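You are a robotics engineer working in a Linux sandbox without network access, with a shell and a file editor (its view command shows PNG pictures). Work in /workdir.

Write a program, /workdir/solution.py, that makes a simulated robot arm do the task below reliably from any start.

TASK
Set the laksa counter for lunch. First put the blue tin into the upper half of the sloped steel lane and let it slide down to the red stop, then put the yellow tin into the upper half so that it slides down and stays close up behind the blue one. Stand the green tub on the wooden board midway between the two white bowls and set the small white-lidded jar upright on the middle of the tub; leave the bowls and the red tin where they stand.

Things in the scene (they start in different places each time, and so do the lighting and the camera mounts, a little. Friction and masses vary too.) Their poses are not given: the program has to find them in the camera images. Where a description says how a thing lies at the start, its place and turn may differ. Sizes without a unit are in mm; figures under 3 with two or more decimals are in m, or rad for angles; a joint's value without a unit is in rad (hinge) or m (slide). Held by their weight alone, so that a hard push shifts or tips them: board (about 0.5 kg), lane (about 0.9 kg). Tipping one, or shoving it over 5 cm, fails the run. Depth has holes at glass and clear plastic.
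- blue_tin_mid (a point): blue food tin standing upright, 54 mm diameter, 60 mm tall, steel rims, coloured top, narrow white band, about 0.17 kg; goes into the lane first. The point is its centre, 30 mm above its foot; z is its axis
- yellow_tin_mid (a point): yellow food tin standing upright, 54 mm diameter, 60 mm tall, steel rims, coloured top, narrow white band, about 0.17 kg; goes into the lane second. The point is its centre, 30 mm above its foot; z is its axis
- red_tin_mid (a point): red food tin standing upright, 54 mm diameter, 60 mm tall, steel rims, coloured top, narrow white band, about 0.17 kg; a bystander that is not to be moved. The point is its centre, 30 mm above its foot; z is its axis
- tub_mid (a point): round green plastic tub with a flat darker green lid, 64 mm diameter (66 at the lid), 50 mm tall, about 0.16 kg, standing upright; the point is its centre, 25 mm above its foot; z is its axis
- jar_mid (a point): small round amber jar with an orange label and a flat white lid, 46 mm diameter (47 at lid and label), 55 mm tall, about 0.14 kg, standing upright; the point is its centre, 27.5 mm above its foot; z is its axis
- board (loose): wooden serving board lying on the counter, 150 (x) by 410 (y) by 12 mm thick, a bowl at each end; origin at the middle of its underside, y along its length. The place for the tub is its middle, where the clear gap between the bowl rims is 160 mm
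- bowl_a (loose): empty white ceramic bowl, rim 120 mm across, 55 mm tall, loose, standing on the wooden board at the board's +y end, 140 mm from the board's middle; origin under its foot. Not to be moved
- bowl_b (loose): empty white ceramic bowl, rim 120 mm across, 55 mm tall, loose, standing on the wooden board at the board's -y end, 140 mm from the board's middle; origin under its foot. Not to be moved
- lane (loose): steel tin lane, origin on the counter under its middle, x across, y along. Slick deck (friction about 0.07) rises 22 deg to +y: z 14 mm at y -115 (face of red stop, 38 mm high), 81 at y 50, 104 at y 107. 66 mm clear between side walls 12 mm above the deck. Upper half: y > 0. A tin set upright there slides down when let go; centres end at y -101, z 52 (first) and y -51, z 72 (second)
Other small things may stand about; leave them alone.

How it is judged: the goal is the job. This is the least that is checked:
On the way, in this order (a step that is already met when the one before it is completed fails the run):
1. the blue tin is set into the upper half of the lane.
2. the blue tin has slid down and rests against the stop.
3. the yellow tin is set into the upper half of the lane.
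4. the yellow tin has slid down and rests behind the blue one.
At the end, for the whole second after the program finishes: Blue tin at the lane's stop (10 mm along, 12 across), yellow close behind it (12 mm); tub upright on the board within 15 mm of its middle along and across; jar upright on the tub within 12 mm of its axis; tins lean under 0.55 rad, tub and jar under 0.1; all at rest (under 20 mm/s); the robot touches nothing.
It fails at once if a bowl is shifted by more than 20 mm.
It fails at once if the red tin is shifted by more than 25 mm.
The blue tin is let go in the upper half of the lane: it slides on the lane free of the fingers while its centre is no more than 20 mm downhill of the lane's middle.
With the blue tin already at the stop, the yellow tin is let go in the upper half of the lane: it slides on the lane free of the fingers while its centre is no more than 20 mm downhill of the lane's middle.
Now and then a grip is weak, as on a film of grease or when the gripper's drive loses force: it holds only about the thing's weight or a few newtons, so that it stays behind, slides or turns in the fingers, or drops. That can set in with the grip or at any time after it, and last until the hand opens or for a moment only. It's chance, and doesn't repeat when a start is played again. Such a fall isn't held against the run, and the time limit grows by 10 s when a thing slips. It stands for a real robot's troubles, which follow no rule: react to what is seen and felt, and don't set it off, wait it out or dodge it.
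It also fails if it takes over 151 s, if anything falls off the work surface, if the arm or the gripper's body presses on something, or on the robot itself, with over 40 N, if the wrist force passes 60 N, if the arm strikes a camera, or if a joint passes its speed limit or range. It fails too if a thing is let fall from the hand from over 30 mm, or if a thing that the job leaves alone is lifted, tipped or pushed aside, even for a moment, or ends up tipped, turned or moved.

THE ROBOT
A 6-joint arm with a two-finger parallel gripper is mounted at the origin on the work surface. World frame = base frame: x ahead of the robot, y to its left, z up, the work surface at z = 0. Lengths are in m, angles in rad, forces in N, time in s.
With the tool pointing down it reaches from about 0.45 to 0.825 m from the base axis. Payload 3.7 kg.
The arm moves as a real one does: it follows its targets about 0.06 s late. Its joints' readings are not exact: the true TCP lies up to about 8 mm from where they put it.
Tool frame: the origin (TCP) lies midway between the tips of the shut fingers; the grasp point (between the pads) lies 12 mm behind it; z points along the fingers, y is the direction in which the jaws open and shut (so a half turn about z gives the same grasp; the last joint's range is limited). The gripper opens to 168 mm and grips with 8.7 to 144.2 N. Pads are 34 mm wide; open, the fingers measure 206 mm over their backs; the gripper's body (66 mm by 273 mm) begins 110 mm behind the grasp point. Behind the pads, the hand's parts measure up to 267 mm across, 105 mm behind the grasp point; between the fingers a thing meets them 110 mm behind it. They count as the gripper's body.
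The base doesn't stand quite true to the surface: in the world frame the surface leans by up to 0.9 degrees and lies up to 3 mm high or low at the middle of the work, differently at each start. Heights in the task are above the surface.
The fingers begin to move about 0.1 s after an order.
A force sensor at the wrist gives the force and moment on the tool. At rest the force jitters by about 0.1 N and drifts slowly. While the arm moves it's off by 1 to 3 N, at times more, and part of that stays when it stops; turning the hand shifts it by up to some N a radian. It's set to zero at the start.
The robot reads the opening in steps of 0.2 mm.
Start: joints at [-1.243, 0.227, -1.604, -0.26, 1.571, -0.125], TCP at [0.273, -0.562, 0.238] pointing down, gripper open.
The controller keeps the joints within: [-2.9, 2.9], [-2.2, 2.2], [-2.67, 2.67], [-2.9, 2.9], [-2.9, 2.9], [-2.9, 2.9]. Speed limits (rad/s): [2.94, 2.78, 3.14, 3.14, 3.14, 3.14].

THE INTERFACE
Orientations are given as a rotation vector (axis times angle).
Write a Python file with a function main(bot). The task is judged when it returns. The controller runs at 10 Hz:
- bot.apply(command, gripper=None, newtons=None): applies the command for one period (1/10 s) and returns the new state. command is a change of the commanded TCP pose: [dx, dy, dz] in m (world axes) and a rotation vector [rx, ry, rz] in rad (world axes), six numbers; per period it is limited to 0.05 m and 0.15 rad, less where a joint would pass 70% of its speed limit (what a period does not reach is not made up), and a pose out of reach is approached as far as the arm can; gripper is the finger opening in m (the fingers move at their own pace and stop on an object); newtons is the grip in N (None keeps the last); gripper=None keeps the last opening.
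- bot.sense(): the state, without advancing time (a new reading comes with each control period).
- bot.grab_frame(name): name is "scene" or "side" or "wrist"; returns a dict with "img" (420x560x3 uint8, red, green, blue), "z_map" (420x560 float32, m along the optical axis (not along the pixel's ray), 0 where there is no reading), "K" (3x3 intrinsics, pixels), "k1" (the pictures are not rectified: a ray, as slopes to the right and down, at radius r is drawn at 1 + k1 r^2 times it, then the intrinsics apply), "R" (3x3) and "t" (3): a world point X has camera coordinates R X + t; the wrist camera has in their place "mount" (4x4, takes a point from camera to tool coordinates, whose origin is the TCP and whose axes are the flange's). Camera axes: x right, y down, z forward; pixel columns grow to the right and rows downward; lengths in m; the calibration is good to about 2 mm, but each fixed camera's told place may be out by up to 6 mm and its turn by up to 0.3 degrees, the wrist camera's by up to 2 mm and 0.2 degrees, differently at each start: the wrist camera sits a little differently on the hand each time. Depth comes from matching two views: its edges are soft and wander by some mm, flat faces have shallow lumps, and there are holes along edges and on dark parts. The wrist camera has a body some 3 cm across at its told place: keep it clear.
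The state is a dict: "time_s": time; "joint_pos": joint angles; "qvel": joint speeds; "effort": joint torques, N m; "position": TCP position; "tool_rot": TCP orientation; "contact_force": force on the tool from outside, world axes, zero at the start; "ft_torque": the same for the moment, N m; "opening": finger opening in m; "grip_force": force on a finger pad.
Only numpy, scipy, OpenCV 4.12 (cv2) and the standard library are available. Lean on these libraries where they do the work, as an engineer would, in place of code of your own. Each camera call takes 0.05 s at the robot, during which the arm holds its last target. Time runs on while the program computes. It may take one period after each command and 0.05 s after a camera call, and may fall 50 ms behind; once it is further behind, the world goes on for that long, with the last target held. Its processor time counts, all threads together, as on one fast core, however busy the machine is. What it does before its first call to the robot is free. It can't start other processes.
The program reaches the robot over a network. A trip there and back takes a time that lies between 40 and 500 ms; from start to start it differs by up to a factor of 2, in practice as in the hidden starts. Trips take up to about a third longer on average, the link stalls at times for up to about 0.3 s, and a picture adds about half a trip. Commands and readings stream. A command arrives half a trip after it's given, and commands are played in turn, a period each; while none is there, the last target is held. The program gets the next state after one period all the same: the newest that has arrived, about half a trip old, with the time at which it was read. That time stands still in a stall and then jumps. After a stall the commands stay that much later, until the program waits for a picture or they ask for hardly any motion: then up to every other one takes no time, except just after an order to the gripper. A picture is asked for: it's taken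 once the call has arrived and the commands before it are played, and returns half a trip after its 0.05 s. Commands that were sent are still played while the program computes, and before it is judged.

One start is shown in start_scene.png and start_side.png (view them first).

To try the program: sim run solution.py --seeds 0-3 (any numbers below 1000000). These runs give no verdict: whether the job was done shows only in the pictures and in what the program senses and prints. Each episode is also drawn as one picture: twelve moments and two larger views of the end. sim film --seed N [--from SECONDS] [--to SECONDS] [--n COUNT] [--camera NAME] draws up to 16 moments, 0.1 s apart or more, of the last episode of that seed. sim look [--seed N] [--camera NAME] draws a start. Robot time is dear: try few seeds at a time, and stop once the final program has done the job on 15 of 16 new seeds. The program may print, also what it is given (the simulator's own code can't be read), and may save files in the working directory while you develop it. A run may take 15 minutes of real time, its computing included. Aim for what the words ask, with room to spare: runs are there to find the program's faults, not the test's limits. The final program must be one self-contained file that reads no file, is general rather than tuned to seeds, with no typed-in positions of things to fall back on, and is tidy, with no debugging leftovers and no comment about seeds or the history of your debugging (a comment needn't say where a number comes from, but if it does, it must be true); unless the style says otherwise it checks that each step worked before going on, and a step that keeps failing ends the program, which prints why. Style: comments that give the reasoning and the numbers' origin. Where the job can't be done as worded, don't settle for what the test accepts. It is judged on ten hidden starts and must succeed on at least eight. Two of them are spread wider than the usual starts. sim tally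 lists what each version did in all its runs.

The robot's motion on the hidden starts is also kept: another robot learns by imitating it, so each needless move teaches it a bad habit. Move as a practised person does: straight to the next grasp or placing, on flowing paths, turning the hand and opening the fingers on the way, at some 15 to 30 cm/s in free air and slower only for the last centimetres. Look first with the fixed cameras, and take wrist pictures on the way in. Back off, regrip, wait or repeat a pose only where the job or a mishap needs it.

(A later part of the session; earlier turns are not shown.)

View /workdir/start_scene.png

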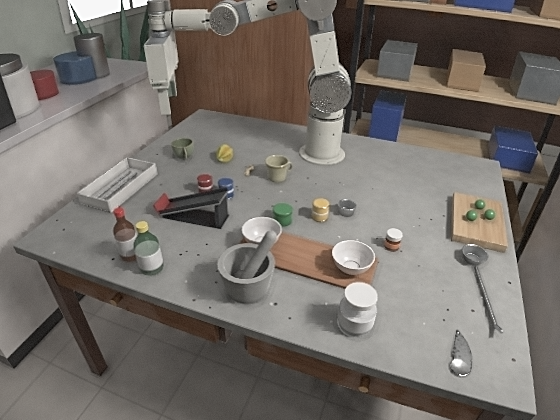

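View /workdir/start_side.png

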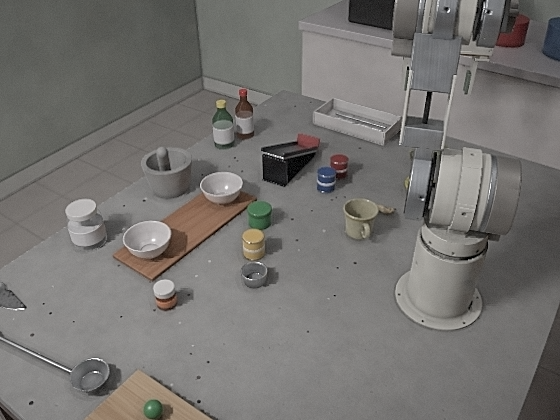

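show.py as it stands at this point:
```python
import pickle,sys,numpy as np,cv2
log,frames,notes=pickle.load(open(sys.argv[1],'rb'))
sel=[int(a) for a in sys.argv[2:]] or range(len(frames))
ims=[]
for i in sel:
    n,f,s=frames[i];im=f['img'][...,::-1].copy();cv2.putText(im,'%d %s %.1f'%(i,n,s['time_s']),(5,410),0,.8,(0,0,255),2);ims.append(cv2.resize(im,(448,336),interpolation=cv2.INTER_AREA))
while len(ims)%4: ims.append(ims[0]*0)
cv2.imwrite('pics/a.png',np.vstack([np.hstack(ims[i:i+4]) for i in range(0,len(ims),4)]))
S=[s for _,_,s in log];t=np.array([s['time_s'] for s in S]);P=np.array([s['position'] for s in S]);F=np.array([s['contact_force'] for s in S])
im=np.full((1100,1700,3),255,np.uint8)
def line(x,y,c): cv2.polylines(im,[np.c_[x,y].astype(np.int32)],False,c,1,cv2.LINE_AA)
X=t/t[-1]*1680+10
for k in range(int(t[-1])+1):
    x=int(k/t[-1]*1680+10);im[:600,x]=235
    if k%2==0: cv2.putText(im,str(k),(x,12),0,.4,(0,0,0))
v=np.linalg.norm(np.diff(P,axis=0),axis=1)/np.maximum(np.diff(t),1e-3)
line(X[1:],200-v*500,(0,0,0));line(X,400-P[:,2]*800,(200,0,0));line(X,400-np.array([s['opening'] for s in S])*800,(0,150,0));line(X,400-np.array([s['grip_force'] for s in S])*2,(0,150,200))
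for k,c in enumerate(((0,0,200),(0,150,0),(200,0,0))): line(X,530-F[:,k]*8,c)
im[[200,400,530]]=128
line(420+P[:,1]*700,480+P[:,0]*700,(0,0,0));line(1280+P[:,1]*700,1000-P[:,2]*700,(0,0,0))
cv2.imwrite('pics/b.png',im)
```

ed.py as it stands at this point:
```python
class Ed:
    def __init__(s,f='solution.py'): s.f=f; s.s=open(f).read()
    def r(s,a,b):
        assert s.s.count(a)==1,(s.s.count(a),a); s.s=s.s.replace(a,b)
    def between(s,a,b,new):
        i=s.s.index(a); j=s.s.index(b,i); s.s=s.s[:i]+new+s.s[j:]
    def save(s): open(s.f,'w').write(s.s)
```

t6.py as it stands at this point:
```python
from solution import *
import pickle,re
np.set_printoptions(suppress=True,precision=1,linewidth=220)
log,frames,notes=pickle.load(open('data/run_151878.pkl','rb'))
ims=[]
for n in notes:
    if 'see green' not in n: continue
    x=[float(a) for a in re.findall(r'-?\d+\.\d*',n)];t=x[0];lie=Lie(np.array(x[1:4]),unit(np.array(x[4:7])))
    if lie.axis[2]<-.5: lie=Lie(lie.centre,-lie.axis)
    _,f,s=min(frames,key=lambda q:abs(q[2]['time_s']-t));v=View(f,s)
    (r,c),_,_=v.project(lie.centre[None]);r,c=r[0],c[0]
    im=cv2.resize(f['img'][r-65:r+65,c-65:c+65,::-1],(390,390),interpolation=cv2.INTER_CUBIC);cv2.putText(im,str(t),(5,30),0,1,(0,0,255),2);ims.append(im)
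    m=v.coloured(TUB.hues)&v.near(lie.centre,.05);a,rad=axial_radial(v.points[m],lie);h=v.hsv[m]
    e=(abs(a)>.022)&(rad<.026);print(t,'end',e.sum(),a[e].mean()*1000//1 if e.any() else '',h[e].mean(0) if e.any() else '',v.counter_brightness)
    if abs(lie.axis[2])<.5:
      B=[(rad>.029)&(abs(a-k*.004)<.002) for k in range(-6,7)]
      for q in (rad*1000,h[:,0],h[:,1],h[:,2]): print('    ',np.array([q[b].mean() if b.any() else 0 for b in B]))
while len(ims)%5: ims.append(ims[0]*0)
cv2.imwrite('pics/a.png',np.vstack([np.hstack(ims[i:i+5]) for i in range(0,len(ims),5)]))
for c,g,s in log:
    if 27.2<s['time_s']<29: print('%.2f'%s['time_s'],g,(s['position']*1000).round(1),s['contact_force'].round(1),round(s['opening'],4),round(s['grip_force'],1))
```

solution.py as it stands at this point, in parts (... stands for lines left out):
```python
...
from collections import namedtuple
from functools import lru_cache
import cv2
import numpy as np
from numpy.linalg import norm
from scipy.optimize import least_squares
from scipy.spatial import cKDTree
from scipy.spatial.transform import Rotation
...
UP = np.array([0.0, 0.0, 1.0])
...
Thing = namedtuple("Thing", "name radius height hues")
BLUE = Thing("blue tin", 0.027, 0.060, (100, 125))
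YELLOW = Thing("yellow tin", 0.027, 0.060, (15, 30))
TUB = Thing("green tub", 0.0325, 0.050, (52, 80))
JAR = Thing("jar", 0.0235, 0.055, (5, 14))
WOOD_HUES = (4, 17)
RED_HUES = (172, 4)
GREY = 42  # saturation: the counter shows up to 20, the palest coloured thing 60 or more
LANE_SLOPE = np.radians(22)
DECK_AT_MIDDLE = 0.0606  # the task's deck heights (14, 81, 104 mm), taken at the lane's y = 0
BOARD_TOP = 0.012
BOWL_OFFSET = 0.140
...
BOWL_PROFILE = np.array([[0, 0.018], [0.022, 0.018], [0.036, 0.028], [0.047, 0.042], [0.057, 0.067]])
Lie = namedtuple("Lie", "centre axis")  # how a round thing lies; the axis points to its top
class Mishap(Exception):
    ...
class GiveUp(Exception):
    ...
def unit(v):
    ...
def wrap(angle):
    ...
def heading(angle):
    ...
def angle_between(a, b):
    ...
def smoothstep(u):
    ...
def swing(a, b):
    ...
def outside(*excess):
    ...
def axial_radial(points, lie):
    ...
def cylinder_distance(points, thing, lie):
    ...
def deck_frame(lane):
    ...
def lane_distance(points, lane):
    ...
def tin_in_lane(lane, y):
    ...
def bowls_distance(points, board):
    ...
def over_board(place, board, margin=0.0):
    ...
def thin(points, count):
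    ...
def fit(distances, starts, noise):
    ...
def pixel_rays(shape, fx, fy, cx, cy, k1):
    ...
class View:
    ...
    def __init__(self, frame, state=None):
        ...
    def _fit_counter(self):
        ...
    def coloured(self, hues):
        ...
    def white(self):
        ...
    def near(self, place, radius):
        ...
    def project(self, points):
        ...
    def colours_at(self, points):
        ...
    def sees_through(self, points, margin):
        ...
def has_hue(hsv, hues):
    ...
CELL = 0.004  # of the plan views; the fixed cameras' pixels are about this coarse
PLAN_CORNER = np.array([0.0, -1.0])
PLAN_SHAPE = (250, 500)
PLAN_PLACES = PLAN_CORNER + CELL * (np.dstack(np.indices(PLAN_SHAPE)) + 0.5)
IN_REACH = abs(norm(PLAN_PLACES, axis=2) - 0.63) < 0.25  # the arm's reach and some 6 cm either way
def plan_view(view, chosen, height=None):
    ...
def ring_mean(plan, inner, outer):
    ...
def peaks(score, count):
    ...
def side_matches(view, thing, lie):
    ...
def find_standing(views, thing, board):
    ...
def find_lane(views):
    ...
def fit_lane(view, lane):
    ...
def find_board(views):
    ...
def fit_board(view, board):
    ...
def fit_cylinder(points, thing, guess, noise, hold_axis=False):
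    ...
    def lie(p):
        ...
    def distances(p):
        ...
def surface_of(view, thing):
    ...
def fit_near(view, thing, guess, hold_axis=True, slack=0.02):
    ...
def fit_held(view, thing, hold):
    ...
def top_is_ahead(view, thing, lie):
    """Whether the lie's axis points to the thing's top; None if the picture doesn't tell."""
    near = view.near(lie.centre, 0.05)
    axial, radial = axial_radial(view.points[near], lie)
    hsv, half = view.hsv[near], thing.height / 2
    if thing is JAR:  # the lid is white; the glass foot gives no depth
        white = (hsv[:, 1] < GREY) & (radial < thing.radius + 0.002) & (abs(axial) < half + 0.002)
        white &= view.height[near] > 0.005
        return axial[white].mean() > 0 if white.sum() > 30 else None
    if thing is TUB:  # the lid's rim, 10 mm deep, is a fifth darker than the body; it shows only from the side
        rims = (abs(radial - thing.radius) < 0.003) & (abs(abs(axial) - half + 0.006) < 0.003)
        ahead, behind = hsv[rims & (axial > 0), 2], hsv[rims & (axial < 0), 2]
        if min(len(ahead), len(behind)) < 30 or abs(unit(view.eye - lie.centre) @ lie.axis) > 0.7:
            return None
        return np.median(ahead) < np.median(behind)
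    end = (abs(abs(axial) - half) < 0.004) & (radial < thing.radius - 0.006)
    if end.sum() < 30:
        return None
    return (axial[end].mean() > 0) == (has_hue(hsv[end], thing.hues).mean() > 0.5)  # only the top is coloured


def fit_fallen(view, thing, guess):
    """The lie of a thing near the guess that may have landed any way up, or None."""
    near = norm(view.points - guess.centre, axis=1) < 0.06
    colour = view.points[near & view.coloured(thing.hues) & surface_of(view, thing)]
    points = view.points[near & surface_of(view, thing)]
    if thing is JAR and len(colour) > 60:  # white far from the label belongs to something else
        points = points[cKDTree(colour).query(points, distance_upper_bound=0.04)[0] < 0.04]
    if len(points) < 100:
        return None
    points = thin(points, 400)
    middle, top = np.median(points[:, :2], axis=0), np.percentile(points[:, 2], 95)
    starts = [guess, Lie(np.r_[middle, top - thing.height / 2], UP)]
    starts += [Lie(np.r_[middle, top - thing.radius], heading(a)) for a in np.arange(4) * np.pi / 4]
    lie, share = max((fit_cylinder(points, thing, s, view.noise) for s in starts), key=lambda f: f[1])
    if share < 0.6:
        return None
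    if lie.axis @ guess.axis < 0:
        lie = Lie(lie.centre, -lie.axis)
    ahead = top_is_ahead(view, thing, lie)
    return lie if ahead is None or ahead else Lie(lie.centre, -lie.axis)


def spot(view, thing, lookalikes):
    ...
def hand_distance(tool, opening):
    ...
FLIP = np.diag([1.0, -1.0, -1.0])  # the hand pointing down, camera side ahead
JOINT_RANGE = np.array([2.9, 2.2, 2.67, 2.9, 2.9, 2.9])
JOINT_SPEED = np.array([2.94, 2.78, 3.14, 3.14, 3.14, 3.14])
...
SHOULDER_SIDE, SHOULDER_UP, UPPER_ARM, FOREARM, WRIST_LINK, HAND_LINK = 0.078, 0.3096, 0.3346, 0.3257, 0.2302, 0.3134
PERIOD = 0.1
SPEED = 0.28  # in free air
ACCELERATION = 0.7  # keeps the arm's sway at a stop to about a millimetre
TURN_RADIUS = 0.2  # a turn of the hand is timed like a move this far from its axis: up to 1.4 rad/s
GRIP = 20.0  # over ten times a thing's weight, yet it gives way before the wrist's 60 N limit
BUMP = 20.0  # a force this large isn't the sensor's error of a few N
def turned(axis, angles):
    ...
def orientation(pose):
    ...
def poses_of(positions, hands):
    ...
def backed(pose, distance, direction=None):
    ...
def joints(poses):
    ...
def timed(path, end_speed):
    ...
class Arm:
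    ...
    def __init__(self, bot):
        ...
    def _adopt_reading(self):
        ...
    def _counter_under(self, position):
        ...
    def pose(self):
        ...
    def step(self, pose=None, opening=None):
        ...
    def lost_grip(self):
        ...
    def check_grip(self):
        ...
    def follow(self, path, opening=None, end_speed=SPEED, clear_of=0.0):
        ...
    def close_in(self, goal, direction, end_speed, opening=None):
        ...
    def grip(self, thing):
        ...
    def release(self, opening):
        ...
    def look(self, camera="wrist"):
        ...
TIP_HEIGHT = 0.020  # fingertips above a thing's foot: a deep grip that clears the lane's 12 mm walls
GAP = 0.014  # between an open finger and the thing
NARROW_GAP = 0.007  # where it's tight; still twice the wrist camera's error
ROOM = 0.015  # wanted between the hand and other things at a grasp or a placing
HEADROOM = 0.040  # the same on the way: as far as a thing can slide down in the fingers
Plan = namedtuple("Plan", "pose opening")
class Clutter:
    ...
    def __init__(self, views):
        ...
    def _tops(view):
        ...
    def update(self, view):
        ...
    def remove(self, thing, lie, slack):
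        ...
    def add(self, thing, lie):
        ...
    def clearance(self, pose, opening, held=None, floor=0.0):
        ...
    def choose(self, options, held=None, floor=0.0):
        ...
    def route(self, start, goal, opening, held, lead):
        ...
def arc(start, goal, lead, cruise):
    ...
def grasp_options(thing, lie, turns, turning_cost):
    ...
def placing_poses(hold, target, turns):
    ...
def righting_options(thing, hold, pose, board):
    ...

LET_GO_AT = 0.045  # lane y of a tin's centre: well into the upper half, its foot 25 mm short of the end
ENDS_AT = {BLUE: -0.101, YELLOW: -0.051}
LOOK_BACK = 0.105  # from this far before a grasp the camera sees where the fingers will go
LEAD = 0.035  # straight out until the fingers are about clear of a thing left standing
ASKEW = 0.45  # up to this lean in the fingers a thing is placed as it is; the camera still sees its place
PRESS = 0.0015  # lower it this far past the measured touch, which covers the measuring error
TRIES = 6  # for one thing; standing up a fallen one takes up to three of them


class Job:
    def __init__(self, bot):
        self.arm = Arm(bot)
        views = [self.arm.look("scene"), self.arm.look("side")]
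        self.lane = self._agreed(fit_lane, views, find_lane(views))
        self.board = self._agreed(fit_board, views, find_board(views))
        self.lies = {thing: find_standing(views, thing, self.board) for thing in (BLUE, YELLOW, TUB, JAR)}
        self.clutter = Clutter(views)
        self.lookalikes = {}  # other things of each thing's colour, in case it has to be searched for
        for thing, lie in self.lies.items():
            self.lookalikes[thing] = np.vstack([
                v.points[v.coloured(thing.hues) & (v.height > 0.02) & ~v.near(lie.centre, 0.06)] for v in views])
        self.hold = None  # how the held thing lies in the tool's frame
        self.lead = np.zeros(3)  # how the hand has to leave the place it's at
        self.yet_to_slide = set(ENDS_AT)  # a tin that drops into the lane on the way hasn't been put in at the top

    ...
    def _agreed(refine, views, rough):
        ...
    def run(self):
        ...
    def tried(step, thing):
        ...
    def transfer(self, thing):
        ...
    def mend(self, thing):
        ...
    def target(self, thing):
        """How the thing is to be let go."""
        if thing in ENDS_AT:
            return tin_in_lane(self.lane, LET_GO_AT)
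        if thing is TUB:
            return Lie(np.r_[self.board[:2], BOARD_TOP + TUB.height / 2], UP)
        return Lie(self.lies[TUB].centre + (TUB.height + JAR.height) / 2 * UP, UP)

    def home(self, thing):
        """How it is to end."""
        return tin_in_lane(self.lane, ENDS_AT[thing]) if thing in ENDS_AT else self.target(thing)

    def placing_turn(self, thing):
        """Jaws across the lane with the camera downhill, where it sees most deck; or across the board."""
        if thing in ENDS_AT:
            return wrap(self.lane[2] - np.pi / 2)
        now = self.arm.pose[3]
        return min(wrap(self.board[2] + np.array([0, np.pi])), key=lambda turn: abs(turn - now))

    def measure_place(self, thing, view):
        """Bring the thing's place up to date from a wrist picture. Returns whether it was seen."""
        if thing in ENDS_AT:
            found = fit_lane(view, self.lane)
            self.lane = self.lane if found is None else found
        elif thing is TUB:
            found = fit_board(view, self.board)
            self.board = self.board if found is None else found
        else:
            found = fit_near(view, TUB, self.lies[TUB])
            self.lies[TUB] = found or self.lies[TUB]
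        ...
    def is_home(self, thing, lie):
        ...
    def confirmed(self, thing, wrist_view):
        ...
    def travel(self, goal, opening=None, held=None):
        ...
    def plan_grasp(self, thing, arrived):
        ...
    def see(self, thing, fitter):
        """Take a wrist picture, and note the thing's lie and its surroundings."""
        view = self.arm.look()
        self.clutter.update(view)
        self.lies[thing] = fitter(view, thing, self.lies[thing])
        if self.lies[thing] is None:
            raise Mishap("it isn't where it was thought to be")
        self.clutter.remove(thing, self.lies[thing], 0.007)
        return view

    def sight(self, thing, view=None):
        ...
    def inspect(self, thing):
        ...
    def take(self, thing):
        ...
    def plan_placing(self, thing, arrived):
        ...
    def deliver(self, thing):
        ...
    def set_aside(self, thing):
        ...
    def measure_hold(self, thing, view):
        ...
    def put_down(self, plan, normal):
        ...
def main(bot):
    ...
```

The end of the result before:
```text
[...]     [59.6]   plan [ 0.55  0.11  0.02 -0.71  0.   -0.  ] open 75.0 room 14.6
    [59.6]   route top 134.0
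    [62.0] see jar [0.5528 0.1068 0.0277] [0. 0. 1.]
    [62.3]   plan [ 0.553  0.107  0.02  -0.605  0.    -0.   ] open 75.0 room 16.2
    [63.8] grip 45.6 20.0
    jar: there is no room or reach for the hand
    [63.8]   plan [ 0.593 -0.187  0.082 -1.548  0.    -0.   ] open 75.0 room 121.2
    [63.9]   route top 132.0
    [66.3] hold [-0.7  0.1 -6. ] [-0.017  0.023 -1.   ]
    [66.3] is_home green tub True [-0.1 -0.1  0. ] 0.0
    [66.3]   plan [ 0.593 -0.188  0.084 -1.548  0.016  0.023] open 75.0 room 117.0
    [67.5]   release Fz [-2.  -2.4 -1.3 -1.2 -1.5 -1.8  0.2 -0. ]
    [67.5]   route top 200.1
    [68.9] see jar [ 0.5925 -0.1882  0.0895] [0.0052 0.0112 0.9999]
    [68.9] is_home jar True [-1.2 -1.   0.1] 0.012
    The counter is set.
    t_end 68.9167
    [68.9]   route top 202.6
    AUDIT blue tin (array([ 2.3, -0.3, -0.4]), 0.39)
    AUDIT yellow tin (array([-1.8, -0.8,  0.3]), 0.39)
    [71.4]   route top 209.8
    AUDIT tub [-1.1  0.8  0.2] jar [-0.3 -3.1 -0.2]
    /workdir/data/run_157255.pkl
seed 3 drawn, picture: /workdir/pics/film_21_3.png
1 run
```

```bash
cd /workdir; python3 show.py data/run_157255.pkl 3 4 5 6 7 8 9 10 12 13 14 15 16 17 18 19
```

View /workdir/pics/a.png

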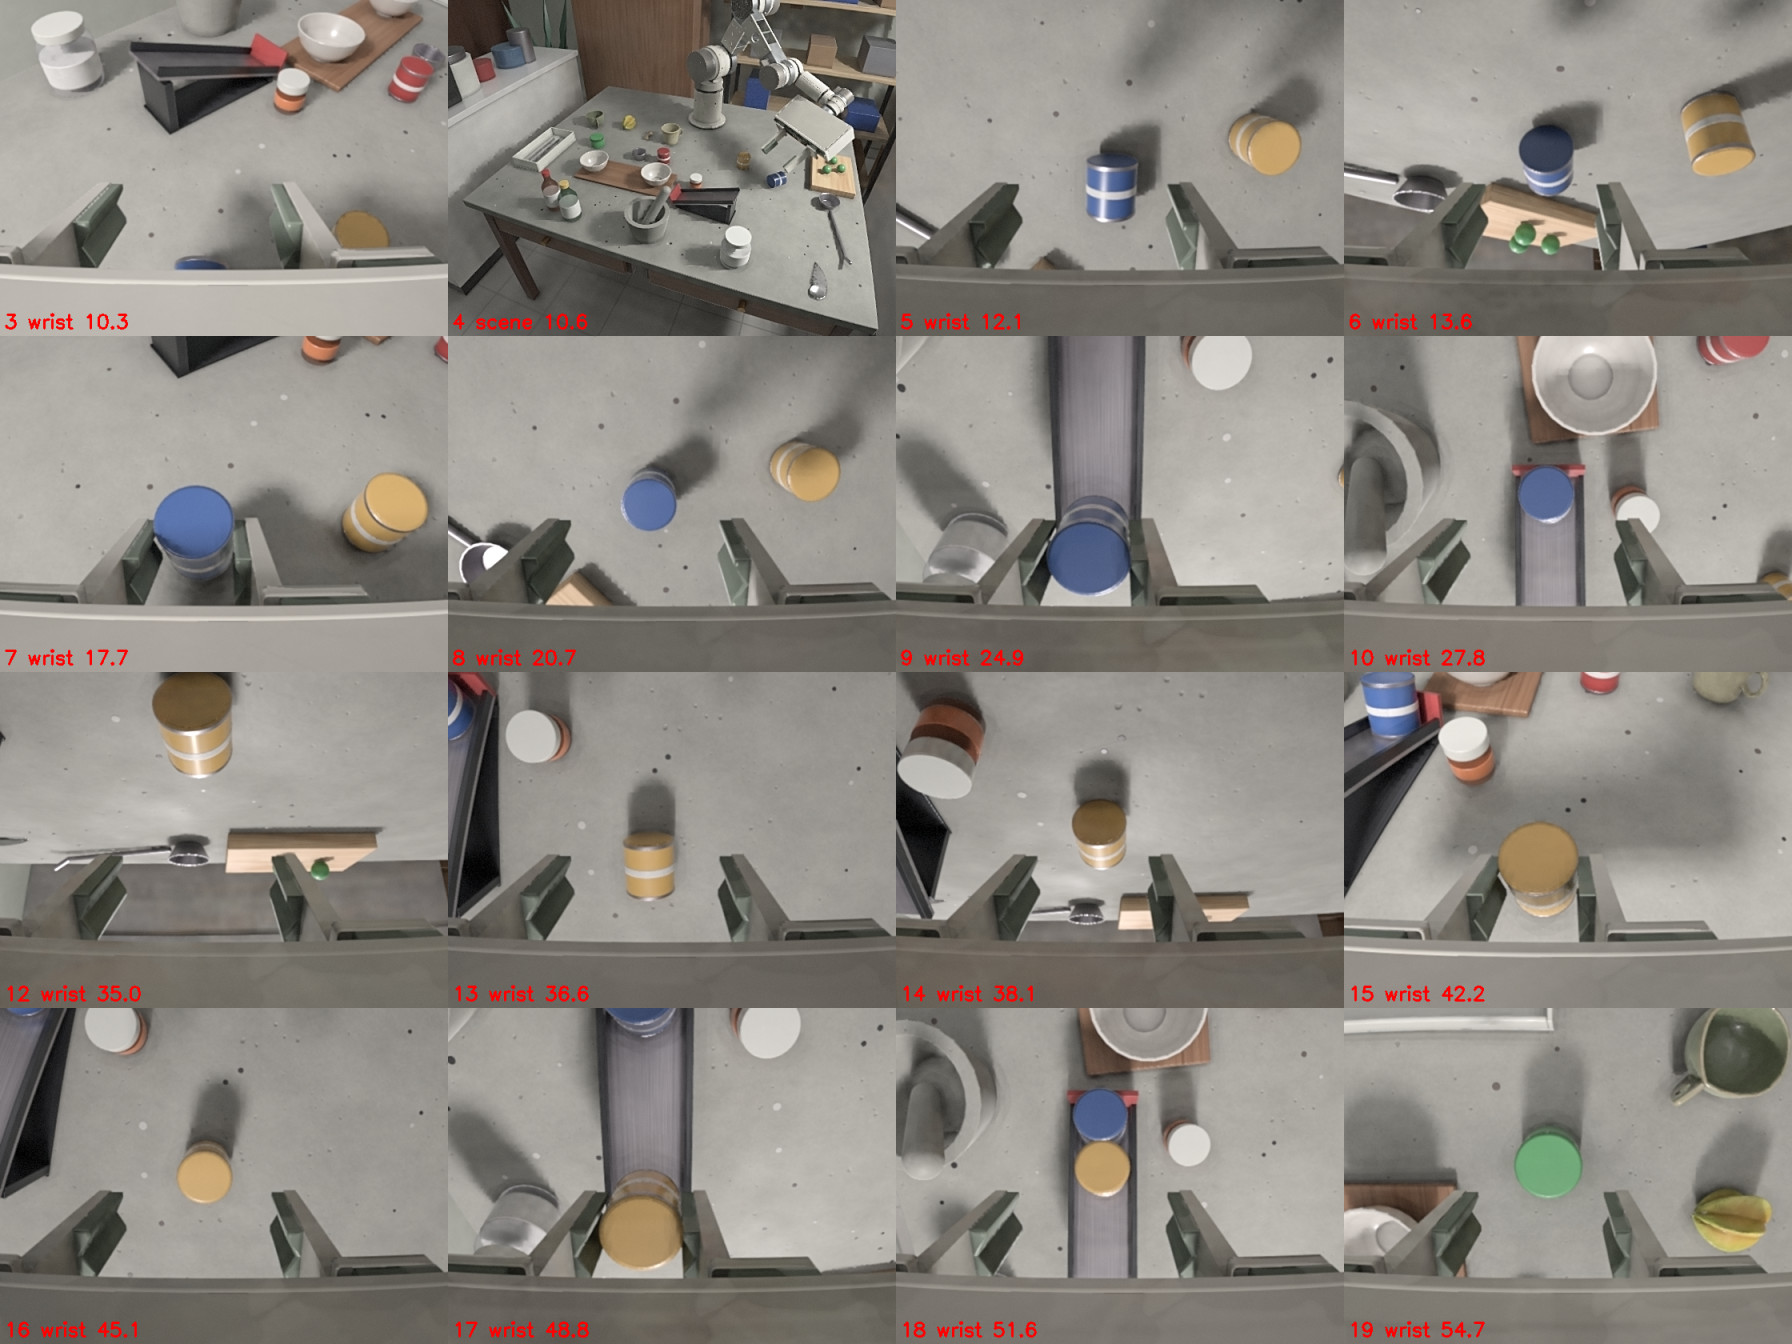

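```bash
cd /workdir; cat > t8.py <<'E'
from solution import *
import pickle,re
np.set_printoptions(suppress=True,precision=1,linewidth=250)
log,frames,notes=pickle.load(open('data/run_157255.pkl','rb'))
ims=[]
for n in notes:
    if 'see blue' not in n and 'see yellow' not in n: continue
    th=BLUE if 'blue' in n else YELLOW
    x=[float(a) for a in re.findall(r'-?\d+\.\d*',n)];t=x[0];lie=Lie(np.array(x[1:4]),unit(np.array(x[4:7])))
    _,f,s=min(frames,key=lambda q:abs(q[2]['time_s']-t));v=View(f,s)
    (r,c),_,_=v.project(lie.centre[None]);r,c=r[0],c[0]
    im=cv2.resize(f['img'][r-52:r+52,c-52:c+52,::-1],(380,380),interpolation=cv2.INTER_CUBIC);cv2.putText(im,str(t),(5,30),0,1,(0,0,255),2);ims.append(im)
    m=v.near(lie.centre,.05)&(v.height>.02);a,rad=axial_radial(v.points[m],lie);h=v.hsv[m]
    if abs(lie.axis[2])<.5:
      B=[(rad>.024)&(abs(a-k*.002)<.001) for k in range(-16,17)];print(t,np.array([int(np.median(h[b,1])) if b.any() else 0 for b in B]))
    else:
      B=[(a>.026)&(abs(rad-k*.002)<.001) for k in range(1,15)];print(t,np.array([a[b].mean()*1000+lie.centre[2]*1000 if b.any() else 0 for b in B]),np.array([int(np.median(h[b,1])) if b.any() else 0 for b in B]))
old=pickle.load(open('data/run_151878.pkl','rb'))[1]
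for f in (old[3],frames[7],frames[9],frames[15],frames[17]): ims.append(cv2.resize(f[1]['img'][180:335,165:320,::-1],(380,380),interpolation=cv2.INTER_CUBIC))
cv2.imwrite('pics/a.png',np.vstack([np.hstack(ims[i:i+5]) for i in range(0,len(ims),5)]))
E
python3 t8.py
```

View /workdir/pics/a.png

```text
5.1 [60.9 60.6 60.7 60.5 60.5 60.3 60.4 60.5 60.4 60.3 60.4 60.2 59.8 59. ] [101 102 101 102 102 102 102 103 103 104 105 108  99  67]
12.2 [  0   0  10  36  90 108 109 112 113 114 111 117 107  73  17   4   4   5  32  99 111 115 115 115 111 115 112 108  75  23  14  49   0]
13.8 [  0   0   0   0   0  88  87  97 103  81 103  80  68  37  18  13  13  18  41  60 101 105 104 109 105 111  93  93  68  38  43  77  76]
20.8 [59.6 59.8 59.7 59.8 59.9 59.9 59.9 60.  59.9 59.9 59.8 59.8 59.6 59.2] [108 108 108 108 109 108 109 109 109 110 108 102  91  51]
27.9 [82.5 82.3 82.3 82.3 82.4 82.3 82.4 82.4 82.3 82.4 82.4 82.3 82.3 81.7] [105 105 105 105 105 105 105 104 104 105 104 103  97  83]
30.0 [60.6 60.3 60.5 60.5 60.4 60.5 60.3 60.4 60.4 60.4 60.4 60.3 59.9 58.9] [106 107 106 107 107 107 108 107 108 108 108 109 105 102]
36.6 [  0   0  43  79  99 114 114 116 117 116 116 117 109  87  36  13  10  24  75 106 113 115 117 117 117 114 115 109  88  57  51  87 113]
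38.2 [  0   0   0   0   0  84  81  56  80  65  56  44  37  34  26  33  25  38  40  72  65  78  60  82  61  62  53  57  40  49  71 107 108]
45.1 [60.2 60.  60.4 60.4 60.4 60.4 60.6 60.4 60.5 60.4 60.6 60.3 59.8 59.2] [107 107 107 107 107 107 108 108 108 108 108 108 103 105]
51.7 [103.1 103.  102.9 103.  102.8 103.  102.9 102.9 103.  103.  103.  102.8 102.7 102. ] [114 114 114 114 114 114 114 114 114 114 113 111 107  56]
```

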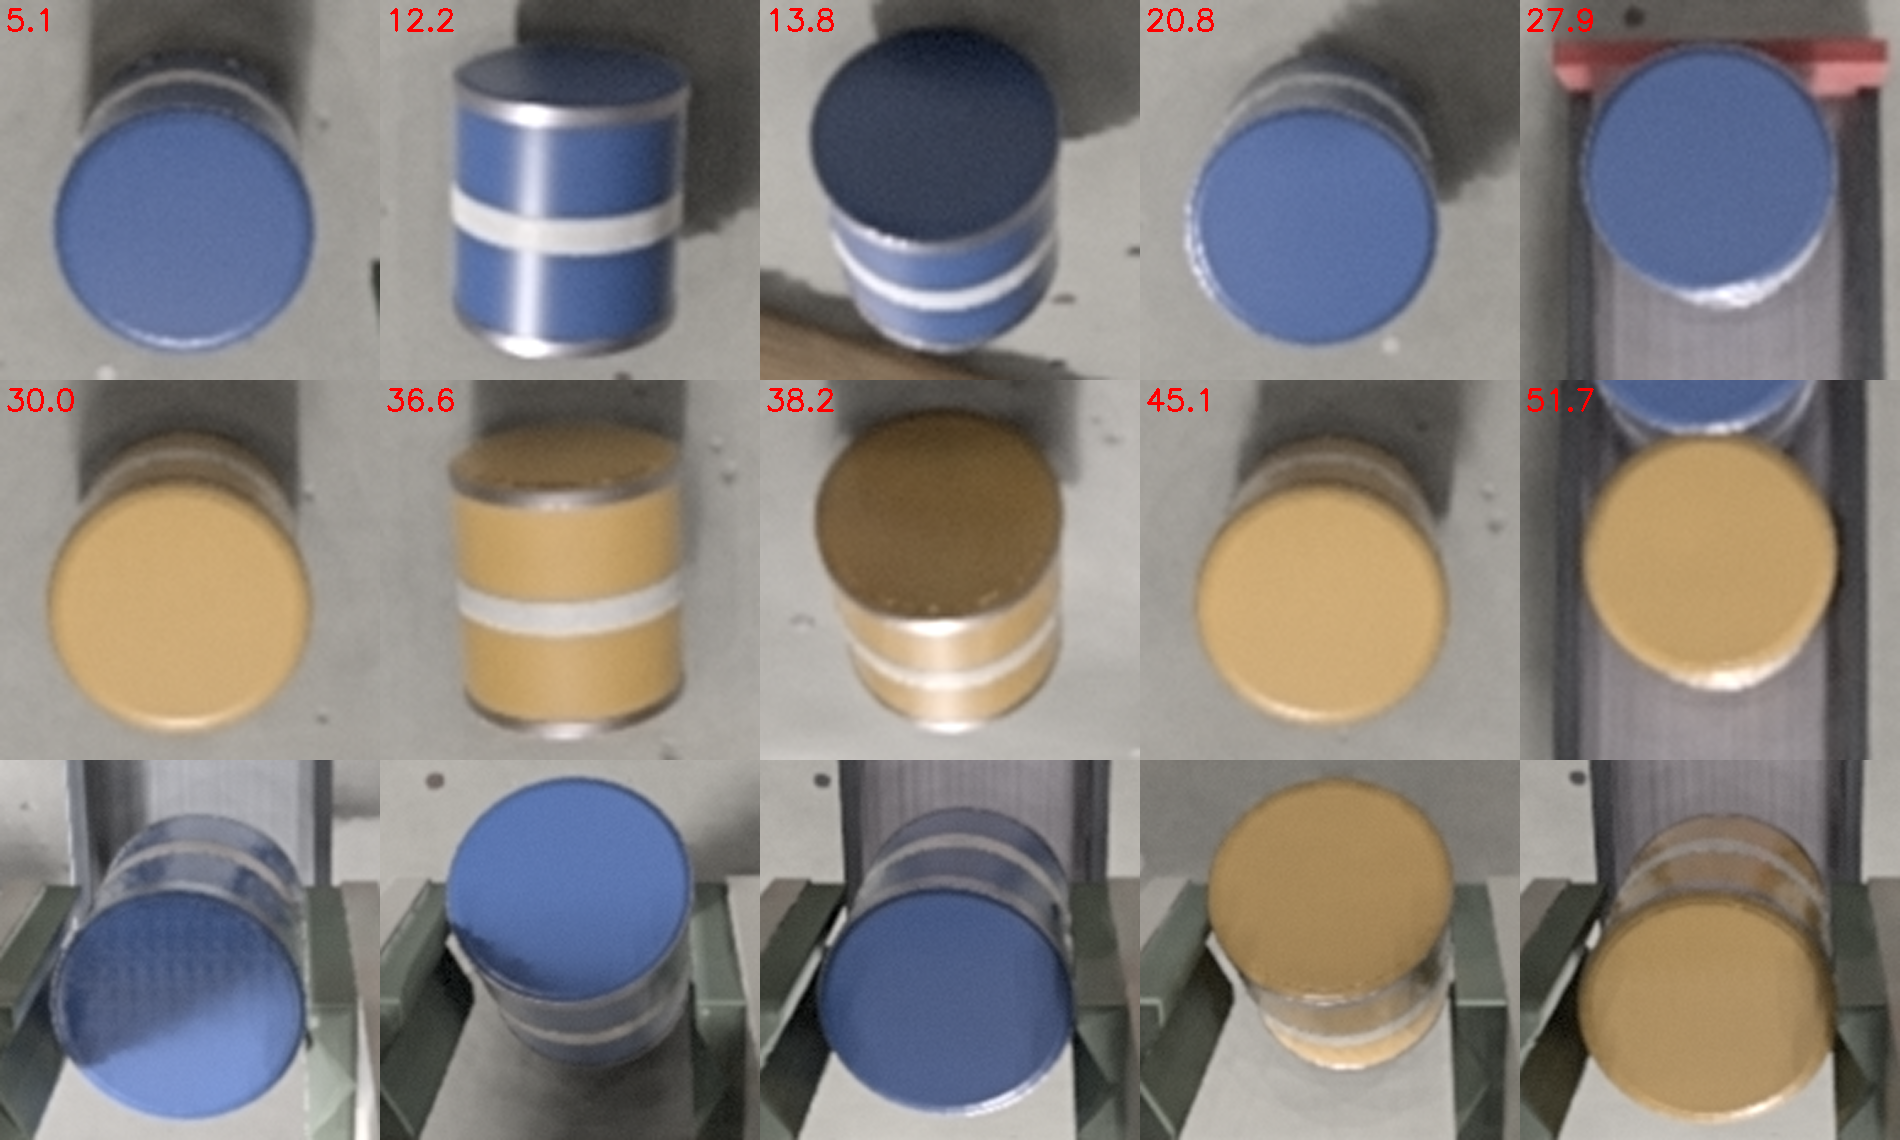

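```bash
cd /workdir; cat > t9.py <<'E'
from solution import *
import pickle,glob,re
for f in sorted(glob.glob('data/run*')):
    log,frames,notes=pickle.load(open(f,'rb'))
    for th in (BLUE,YELLOW,TUB):
      L=[]
      for n in notes:
        if 'see '+th.name in n:
            x=[float(a) for a in re.findall(r'-?\d+\.\d*',n)]
            if abs(x[6])>.99 and x[3]<.032 and all(norm(l.centre-x[1:4])>.02 for l in L): L.append(Lie(np.array(x[1:4]),UP))
      for l in L:
        o=[]
        for n,fr,s in frames:
            if n!='wrist': continue
            v=View(fr,s);q=fit_near(v,th,l)
            if q:
                m=v.near(q.centre,.023)&(abs(v.height-th.height)<.003);g=v.near(q.centre,.09)&~v.near(q.centre,.04)&(abs(v.height)<.003)
                if m.sum()>500: o.append('%.0fs:%.2f/%.2f'%(s['time_s'],v.height[m].mean()*1000,(v.height[m].mean()-v.height[g].mean())*1000))
        print(f[-10:-4],th.name,*o)
E
python3 t9.py
```

```text
144787 blue tin 4s:60.39/60.43
144787 yellow tin 4s:60.49/60.51 11s:60.49/60.49 13s:60.52/60.52 14s:60.44/60.48
144787 green tub 8s:49.95/49.83 18s:50.04/50.11 23s:49.97/49.97
151370 blue tin 4s:60.63/60.64
151370 yellow tin 11s:60.57/60.61
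151370 green tub 20s:50.09/50.12 26s:50.15/50.15
151878 blue tin 5s:60.23/60.29
151878 yellow tin 13s:60.22/60.21
151878 green tub 22s:49.80/49.83 26s:49.93/49.94 29s:49.75/49.80 30s:49.93/49.94 31s:50.02/50.01 51s:49.88/49.88
151878 green tub 77s:49.82/49.85 80s:49.87/49.83
157255 blue tin 5s:60.43/60.46
157255 blue tin 21s:59.87/59.95
157255 yellow tin 5s:60.44/60.46 10s:60.43/60.52 12s:60.50/60.51 14s:60.43/60.43 18s:60.38/60.44 21s:60.47/60.48 30s:60.40/60.42
157255 yellow tin 45s:60.45/60.44
157255 green tub 55s:49.94/49.97
```

```bash
cd /workdir; python3 - <<'E'
from ed import Ed
e=Ed()
e.between('''    end = (abs(abs(axial) - half) < 0.004)''','''

def fit_fallen''','''    return None  # a tin's two ends look alike; see Job.way_up
''')
e.r('''        self.clutter.remove(thing, self.lies[thing], 0.007)
        return view
''','''        if thing in ENDS_AT:
            self.lies[thing] = self.way_up(thing, self.lies[thing], view)
        self.clutter.remove(thing, self.lies[thing], 0.007)
        return view

    def way_up(self, tin, lie, view):
        """Tell a tin that stands on its head on the counter from an upright one.

        Its top carries a thin disc, and on its head it measures 0.5 mm lower than it did at the start.
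        The mean over the whole end face repeats to better than 0.1 mm.
        """
        face = view.near(lie.centre, tin.radius - 0.004) & (abs(view.height - tin.height) < 0.003)
        if abs(lie.axis[2]) < 0.99 or face.sum() < 300:
            return lie
        height = view.height[face].mean()
        return Lie(lie.centre, UP if height > self.upright_height.setdefault(tin, height) - 0.0003 else -UP)
''')
e.r('''        self.hold = None  #''','''        self.upright_height = {}  # of each tin, as first measured
        self.hold = None  #''')
e.r("TRIES = 6  # for one thing; standing up a fallen one takes up to three of them","TRIES = 7  # for one thing; getting a fallen one the right way up can take four of them")
e.save()
E
cat > drop.py <<'E'

# dev test: open the fingers for a moment part-way through each thing's first carry
DONE = set(); _deliver = Job.deliver; CNT = [None]; _step = Arm.step; _travel = Job.travel
AT = {BLUE: .5, YELLOW: .35, TUB: .45, JAR: .5}
def travel(self, goal, opening=None, held=None):
    if held and held[0] in AT and held[0] not in DONE:
        DONE.add(held[0]); CNT[0] = int(AT[held[0]] * (norm(goal[:3] - self.arm.pose[:3]) + .25) / .028)
    _travel(self, goal, opening, held)
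def step(self, pose=None, opening=None):
    if CNT[0] is not None:
        CNT[0] -= 1
        if CNT[0] == 0: opening = self.width + .004; say('TEST drop')
        if CNT[0] == -3: opening = 0.; CNT[0] = None
    _step(self, pose, opening)
Job.travel = travel; Arm.step = step; AUDIT = False
_say = say
def say(*a):
    global VERBOSE
    VERBOSE = not any(k in a[0] for k in ('route', 'release', 'grip')); _say(*a)
E
cat solution.py dbg_tail.py drop.py > dbg.py; sim run dbg.py --seeds 7,10
```

```text
seed 7: ran (19.6 s, 0.97 s of it while the program computed)
  peaks (forces smoothed over 0.04 s; joint_speed as a share of its limit): {'wrist_N': 4.16, 'joint_speed': 0.28}
  printed:
    [1.0]   plan [ 0.458 -0.406  0.02  -1.458  0.    -0.   ] open 82.0 room 92.6
    [2.9] see blue tin [ 0.4632 -0.4193  0.0304] [0. 0. 1.]
    [2.9]   plan [ 0.463 -0.419  0.02  -1.458  0.    -0.   ] open 82.0 room 85.2
    [4.4]   plan [ 0.517  0.364  0.102 -1.458  0.382  0.043] open 82.0 room 37.8
    [6.1] TEST drop
    blue tin: it slipped out of the fingers
    [9.1] see blue tin [0.4791 0.0656 0.0268] [-0.1482  0.9889  0.0036]
    [9.1] is_home blue tin False [ -54.6 -149.8  -25.3] 1.951
    [9.1]   plan [ 0.479  0.066  0.02  -1.422  0.297  0.044] open 68.0 room 0.6
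    [10.3] see blue tin [0.4796 0.0661 0.0268] [-0.155   0.9879  0.0025]
    blue tin: there is no room or reach for the hand
    [11.8] see blue tin [0.48   0.0632 0.0267] [-0.1632  0.9866  0.0083]
    [11.8] is_home blue tin False [ -53.7 -152.2  -25.4] 1.946
    blue tin: there is no room or reach for the hand
    [12.9] see blue tin [0.4799 0.0655 0.0268] [-0.1639  0.9865  0.0049]
    [12.9] is_home blue tin False [ -53.8 -149.9  -25.3] 1.949
    blue tin: there is no room or reach for the hand
    [14.0] see blue tin [0.4799 0.0654 0.0267] [-0.1706  0.9853  0.0001]
    [14.0] is_home blue tin False [ -53.9 -150.   -25.4] 1.954
    blue tin: there is no room or reach for the hand
    [15.1] see blue tin [0.48   0.0652 0.0268] [-0.1592  0.9872  0.0005]
    [15.1] is_home blue tin False [ -53.8 -150.1  -25.4] 1.954
    blue tin: there is no room or reach for the hand
    [16.1] see blue tin [0.4796 0.0658 0.0268] [-0.1606  0.987   0.0023]
    [16.1] is_home blue tin False [ -54.2 -149.5  -25.3] 1.952
    blue tin: there is no room or reach for the hand
    [17.2] see blue tin [0.4797 0.0652 0.0267] [-0.171   0.9853  0.0003]
    [17.2] is_home blue tin False [ -54.  -150.2  -25.5] 1.954
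    blue tin: there is no room or reach for the hand
    [18.2] see blue tin [0.4797 0.0651 0.0268] [-0.1621  0.9868  0.0028]
    [18.2] is_home blue tin False [ -54.  -150.3  -25.3] 1.951
    Stopped: the blue tin is still not in its place after 7 more tries.
    t_end 18.1917
    /workdir/data/run_161188.pkl
seed 10: stopped at 143.30 s: the program stopped with an error, or used up its computing time (143.3 s, 2.79 s of it while the program computed)
  peaks (forces smoothed over 0.04 s; joint_speed as a share of its limit): {'wrist_N': 10.4, 'joint_speed': 0.52}
  printed:
    [0.9]   plan [ 0.526  0.03   0.02  -1.482  0.    -0.   ] open 82.0 room 33.9
    [4.2] see blue tin [0.5231 0.0221 0.0306] [0. 0. 1.]
    [4.2]   plan [ 0.523  0.022  0.021 -1.482  0.    -0.   ] open 82.0 room 33.5
    [5.7]   plan [ 0.61  -0.089  0.102 -1.482  0.382  0.034] open 82.0 room 28.5
    [6.4] TEST drop
    blue tin: it slipped out of the fingers
    [9.7] see blue tin [0.5041 0.0416 0.0269] [ 0.7338 -0.6794  0.0005]
    [9.7] is_home blue tin False [-124.2  284.7  -25.3] 1.284
    [9.7]   plan [ 0.504  0.042  0.021 -0.747  0.272  0.294] open 82.0 room 19.1
    [11.3] see blue tin [0.5009 0.0457 0.0268] [ 0.7387 -0.6741 -0.0021]
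    [11.3]   plan [ 0.501  0.046  0.023 -0.74   0.337  0.369] open 82.0 room 11.1
    [12.9]   plan [ 0.454  0.007  0.035 -1.047 -0.713 -0.411] open 82.0 room 27.8
    [15.4] hold [-2.8 -1.3 -1.8] [ 0.877 -0.006 -0.48 ]
    [18.6] see blue tin [0.4528 0.0116 0.0299] [-0. -0. -1.]
    [18.6] is_home blue tin False [-175.1  252.7  -22.2] 2.758
    [18.6]   plan [ 0.453  0.012  0.029 -1.047 -0.65  -0.375] open 82.0 room 24.1
    [20.2] see blue tin [0.4523 0.013  0.0302] [-0. -0. -1.]
    [20.2]   plan [ 0.452  0.013  0.029 -1.047 -0.65  -0.375] open 82.0 room 24.6
    [21.7]   plan [ 0.49  -0.1    0.027 -1.745  0.808 -0.143] open 82.0 room 15.4
    [24.8] hold [-3.6 -1.8  1.4] [-0.689 -0.005  0.725]
    [27.9] see blue tin [ 0.492  -0.0972  0.0269] [ 0.1876  0.9822 -0.0056]
    [27.9] is_home blue tin False [-135.8  147.1  -25.3] 1.944
    [27.9]   plan [ 0.492 -0.097  0.02  -1.759 -0.295  0.056] open 82.0 room 5.0
    [29.1] see blue tin [ 0.4928 -0.0974  0.0269] [ 0.183   0.9831 -0.003 ]
    [29.1]   plan [ 0.493 -0.097  0.02  -1.755 -0.295  0.055] open 82.0 room 5.1
    [30.6]   plan [ 0.444 -0.062  0.02  -1.745 -0.293  0.052] open 82.0 room 13.2
    [32.2] hold [ 1.4 -1.4 -4.6] [-0.952  0.002 -0.307]
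    [35.1] see blue tin [ 0.447  -0.0613  0.027 ] [ 0.1754  0.9845 -0.0069]
    [35.1] is_home blue tin False [-181.4  182.   -25.2] 1.946
    [35.1]   plan [ 0.447 -0.061  0.027 -1.747 -0.788  0.14 ] open 82.0 room 24.1
    [36.8] see blue tin [ 0.4467 -0.0619  0.0271] [0.1719 0.9851 0.0068]
    [36.8]   plan [ 0.447 -0.062  0.027 -1.744 -0.788  0.137] open 82.0 room 24.6
    [38.3]   plan [ 0.495 -0.097  0.03  -1.745  0.752 -0.133] open 82.0 room 24.0
    [40.6] hold [-2.4 -1.2  1.4] [-0.691 -0.015 -0.723]
    [43.8] see blue tin [ 0.4973 -0.0943  0.0306] [0. 0. 1.]
    [43.8] is_home blue tin False [-131.   149.8  -21.6] 0.384
    [43.8]   plan [ 0.497 -0.094  0.021 -1.745  0.    -0.   ] open 82.0 room 13.1
    [43.8]   plan [ 0.497 -0.094  0.021 -1.745  0.    -0.   ] open 82.0 room 13.1
    [45.4]   plan [ 0.613 -0.095  0.102 -1.466  0.382  0.04 ] open 82.0 room 34.4
    [47.4] hold [ -0.8   0.6 -10. ] [ 0.005  0.    -1.   ]
    [47.4]   plan [ 0.614 -0.094  0.102 -1.467  0.377  0.04 ] open 82.0 room 32.3
    [50.4] see blue tin [ 0.6353 -0.2469  0.0528] [ 0.0375 -0.3679  0.9291]
    [50.4] is_home blue tin True [4.6 0.8 0.7] 0.005
    [50.4]   plan [ 0.33   0.402  0.02  -1.474  0.    -0.   ] open 82.0 room 125.2
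    [53.8] see yellow tin [0.3202 0.3975 0.0305] [0. 0. 1.]
    [53.8]   plan [ 0.32   0.398  0.021 -1.474  0.    -0.   ] open 82.0 room 121.7
    [55.3]   plan [ 0.616 -0.099  0.102 -1.474  0.382  0.037] open 82.0 room 37.6
    [56.3] TEST drop
    yellow tin: it slipped out of the fingers
    [59.8] see yellow tin [0.3931 0.3554 0.0269] [ 0.1086 -0.9941  0.0014]
    [59.8] is_home yellow tin False [-232.7  553.3  -45.4] 1.185
    [59.8]   plan [ 0.393  0.355  0.027 -1.462  0.795  0.087] open 82.0 room 20.9
    [61.4] see yellow tin [0.3914 0.3563 0.0268] [ 0.1187 -0.9929 -0.0091]
    [61.4]   plan [ 0.391  0.356  0.027 -1.452  0.794  0.095] open 82.0 room 20.6
    [62.9]   plan [ 0.391  0.357  0.03  -1.396 -0.768 -0.135] open 82.0 room 70.4
    [65.6] hold [ 1.6 -2.1  0.9] [ 0.703 -0.016 -0.711]
    [68.7] see yellow tin [0.3956 0.3546 0.03  ] [-0. -0. -1.]
    [68.7] is_home yellow tin False [-230.3  552.5  -42.3] 2.758
    [68.7]   plan [ 0.396  0.355  0.029 -1.396  0.739  0.13 ] open 82.0 room 38.9
    [70.3] see yellow tin [0.394  0.3549 0.0301] [-0. -0. -1.]
    [70.3]   plan [ 0.394  0.355  0.029 -1.396  0.739  0.13 ] open 82.0 room 38.8
    [71.8]   plan [ 0.346  0.39   0.027 -0.698 -0.528 -0.629] open 82.0 room 34.5
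    [74.2] hold [ 1.2 -1.3 -0.2] [0.676 0.009 0.737]
    [77.2] see yellow tin [0.3476 0.3908 0.0271] [ 0.7607 -0.6491 -0.0005]
    [77.2] is_home yellow tin False [-278.2  588.7  -45.2] 1.298
    [77.2]   plan [ 0.348  0.391  0.027 -0.706  0.519  0.609] open 82.0 room 48.5
    [78.9] see yellow tin [0.3505 0.3904 0.0269] [ 0.7611 -0.6486 -0.0017]
    [78.9]   plan [ 0.35   0.39   0.027 -0.706  0.519  0.609] open 82.0 room 46.1
    [80.4]   plan [ 0.35   0.391  0.03  -0.698 -0.497 -0.592] open 82.0 room 44.8
    [83.1] hold [ 0.7 -2.4  1.3] [ 0.697 -0.01  -0.717]
    [86.2] see yellow tin [0.3533 0.3912 0.0306] [0. 0. 1.]
    [86.2] is_home yellow tin False [-272.5  589.1  -41.8] 0.384
    [86.2]   plan [ 0.353  0.391  0.021 -0.698  0.    -0.   ] open 82.0 room 101.0
    [86.2]   plan [ 0.353  0.391  0.021 -0.698  0.    -0.   ] open 82.0 room 101.0
    [87.8]   plan [ 0.616 -0.099  0.102 -1.474  0.382  0.037] open 82.0 room 37.6
    [91.4] hold [  0.3  -1.3 -10. ] [ 0.009  0.006 -1.   ]
    [91.4]   plan [ 0.612 -0.098  0.102 -1.468  0.372  0.044] open 82.0 room 37.5
    [94.4] see yellow tin [ 0.6257 -0.2001  0.0728] [ 0.045  -0.3682  0.9286]
    [94.4] is_home yellow tin True [-1.1 -0.4  0.4] 0.007
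    [94.4]   plan [ 0.43   0.13   0.02  -1.655  0.    -0.   ] open 93.0 room 18.6
    [96.7] see green tub [0.4279 0.1224 0.0251] [0. 0. 1.]
    [96.7]   plan [ 0.428  0.122  0.02  -1.655  0.    -0.   ] open 93.0 room 23.6
    [98.2]   plan [ 0.634  0.281  0.032 -1.655  0.    -0.   ] open 93.0 room 41.9
    [99.0] TEST drop
    green tub: it slipped out of the fingers
    [102.0] see green tub [0.5182 0.1944 0.025 ] [-0.    -0.001  1.   ]
    [102.0] is_home green tub False [-116.   -86.8  -12. ] 0.001
    [102.0]   plan [ 0.518  0.194  0.02  -1.131  0.001 -0.   ] open 93.0 room 16.0
    [102.0]   plan [ 0.518  0.194  0.02  -1.131  0.001 -0.   ] open 93.0 room 16.0
    [103.9]   plan [ 0.634  0.281  0.032 -1.655 -0.     0.   ] open 93.0 room 41.9
    [106.0] hold [-1.6 -0.5 -6.7] [ 0.01  -0.001 -1.   ]
    [106.0]   plan [ 0.634  0.281  0.03  -1.655 -0.01   0.   ] open 93.0 room 40.2
    [108.7] see green tub [0.6345 0.2824 0.0372] [-0.0001  0.0008  1.    ]
    [108.7] is_home green tub True [-0.2 -0.4  0.2] 0.001
    [108.7]   plan [ 0.438 -0.366  0.02  -1.655  0.    -0.   ] open 75.0 room 34.2
    [112.1] see jar [ 0.4385 -0.3896  0.0277] [0. 0. 1.]
    [112.1]   plan [ 0.439 -0.39   0.02  -1.655  0.    -0.   ] open 75.0 room 93.7
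    [113.7]   plan [ 0.635  0.282  0.082 -1.655  0.    -0.   ] open 75.0 room 89.0
    [115.4] TEST drop
    jar: it slipped out of the fingers
    [119.1] see jar [ 0.4684 -0.0939  0.0229] [-0.9498 -0.3127  0.0132]
    [119.1] is_home jar False [-166.2 -376.3  -66.8] 1.558
    [119.1]   plan [ 0.468 -0.094  0.019 -2.824  0.094 -0.285] open 75.0 room 53.7
    [121.0] see jar [ 0.4669 -0.0964  0.0229] [-0.9505 -0.3108  0.0032]
    [121.0]   plan [ 0.467 -0.096  0.019 -2.826  0.093 -0.285] open 75.0 room 53.9
    [122.5]   plan [ 0.418 -0.061  0.02  -1.745  0.299 -0.053] open 75.0 room 35.1
    [124.6] hold [ 0.8 -1.4 -2. ] [ 0.954 -0.015 -0.3  ]
    [127.3] see jar [ 0.4209 -0.0631  0.0229] [-0.1695 -0.9855  0.0022]
    [127.3] is_home jar False [-213.6 -345.5  -66.8] 1.569
    [127.3]   plan [ 0.421 -0.063  0.024 -1.741  0.591 -0.102] open 75.0 room 13.6
    [128.8] see jar [ 0.4217 -0.0642  0.0228] [-0.1718 -0.9851  0.0001]
    [128.8]   plan [ 0.422 -0.064  0.024 -1.743  0.591 -0.103] open 75.0 room 13.7
    [130.3]   plan [ 0.422 -0.063  0.028 -1.745 -0.956  0.169] open 75.0 room 26.4
    [132.9] hold [ 0.3 -1.3  2.3] [ 0.822 -0.033 -0.568]
    [136.1] see jar [ 0.424  -0.0653  0.0277] [0.0034 0.0058 1.    ]
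    [136.1] is_home jar False [-210.6 -347.7  -62. ] 0.007
    [136.1]   plan [ 0.424 -0.065  0.02  -1.745 -0.006  0.003] open 75.0 room 18.4
    [136.1]   plan [ 0.424 -0.065  0.02  -1.745 -0.006  0.003] open 75.0 room 18.4
    [137.7]   plan [ 0.635  0.282  0.082 -1.655 -0.     0.   ] open 75.0 room 89.0
    [140.5] hold [ 0.6 -1.4 -7.2] [ 0.013  0.    -1.   ]
    [140.5] is_home green tub True [ 2.5 -0.2  0.2] 0.001
    [140.5]   plan [ 0.636  0.283  0.082 -1.655 -0.013  0.001] open 75.0 room 88.2
    [143.2] see jar [0.6364 0.2819 0.0898] [0.0009 0.0002 1.    ]
    [143.2] is_home jar True [-3.1 -0.9  0.1] 0.001
    The counter is set.Traceback (most recent call last):
      File "/workdir/dbg.py", line 1199, in main
        pickle.dump((s.log, s.frames, NOTES), open(n, 'wb')); print(n)
        ~~~~~~~~~~~^^^^^^^^^^^^^^^^^^^^^^^^^^^^^^^^^^^^^^^^^
    OSError: [Errno 27] File too large
    
    t_end 143.1917
seed 7 drawn, picture: /workdir/pics/film_23_7.png
seed 10 drawn, picture: /workdir/pics/film_23_10.png
2 run
```

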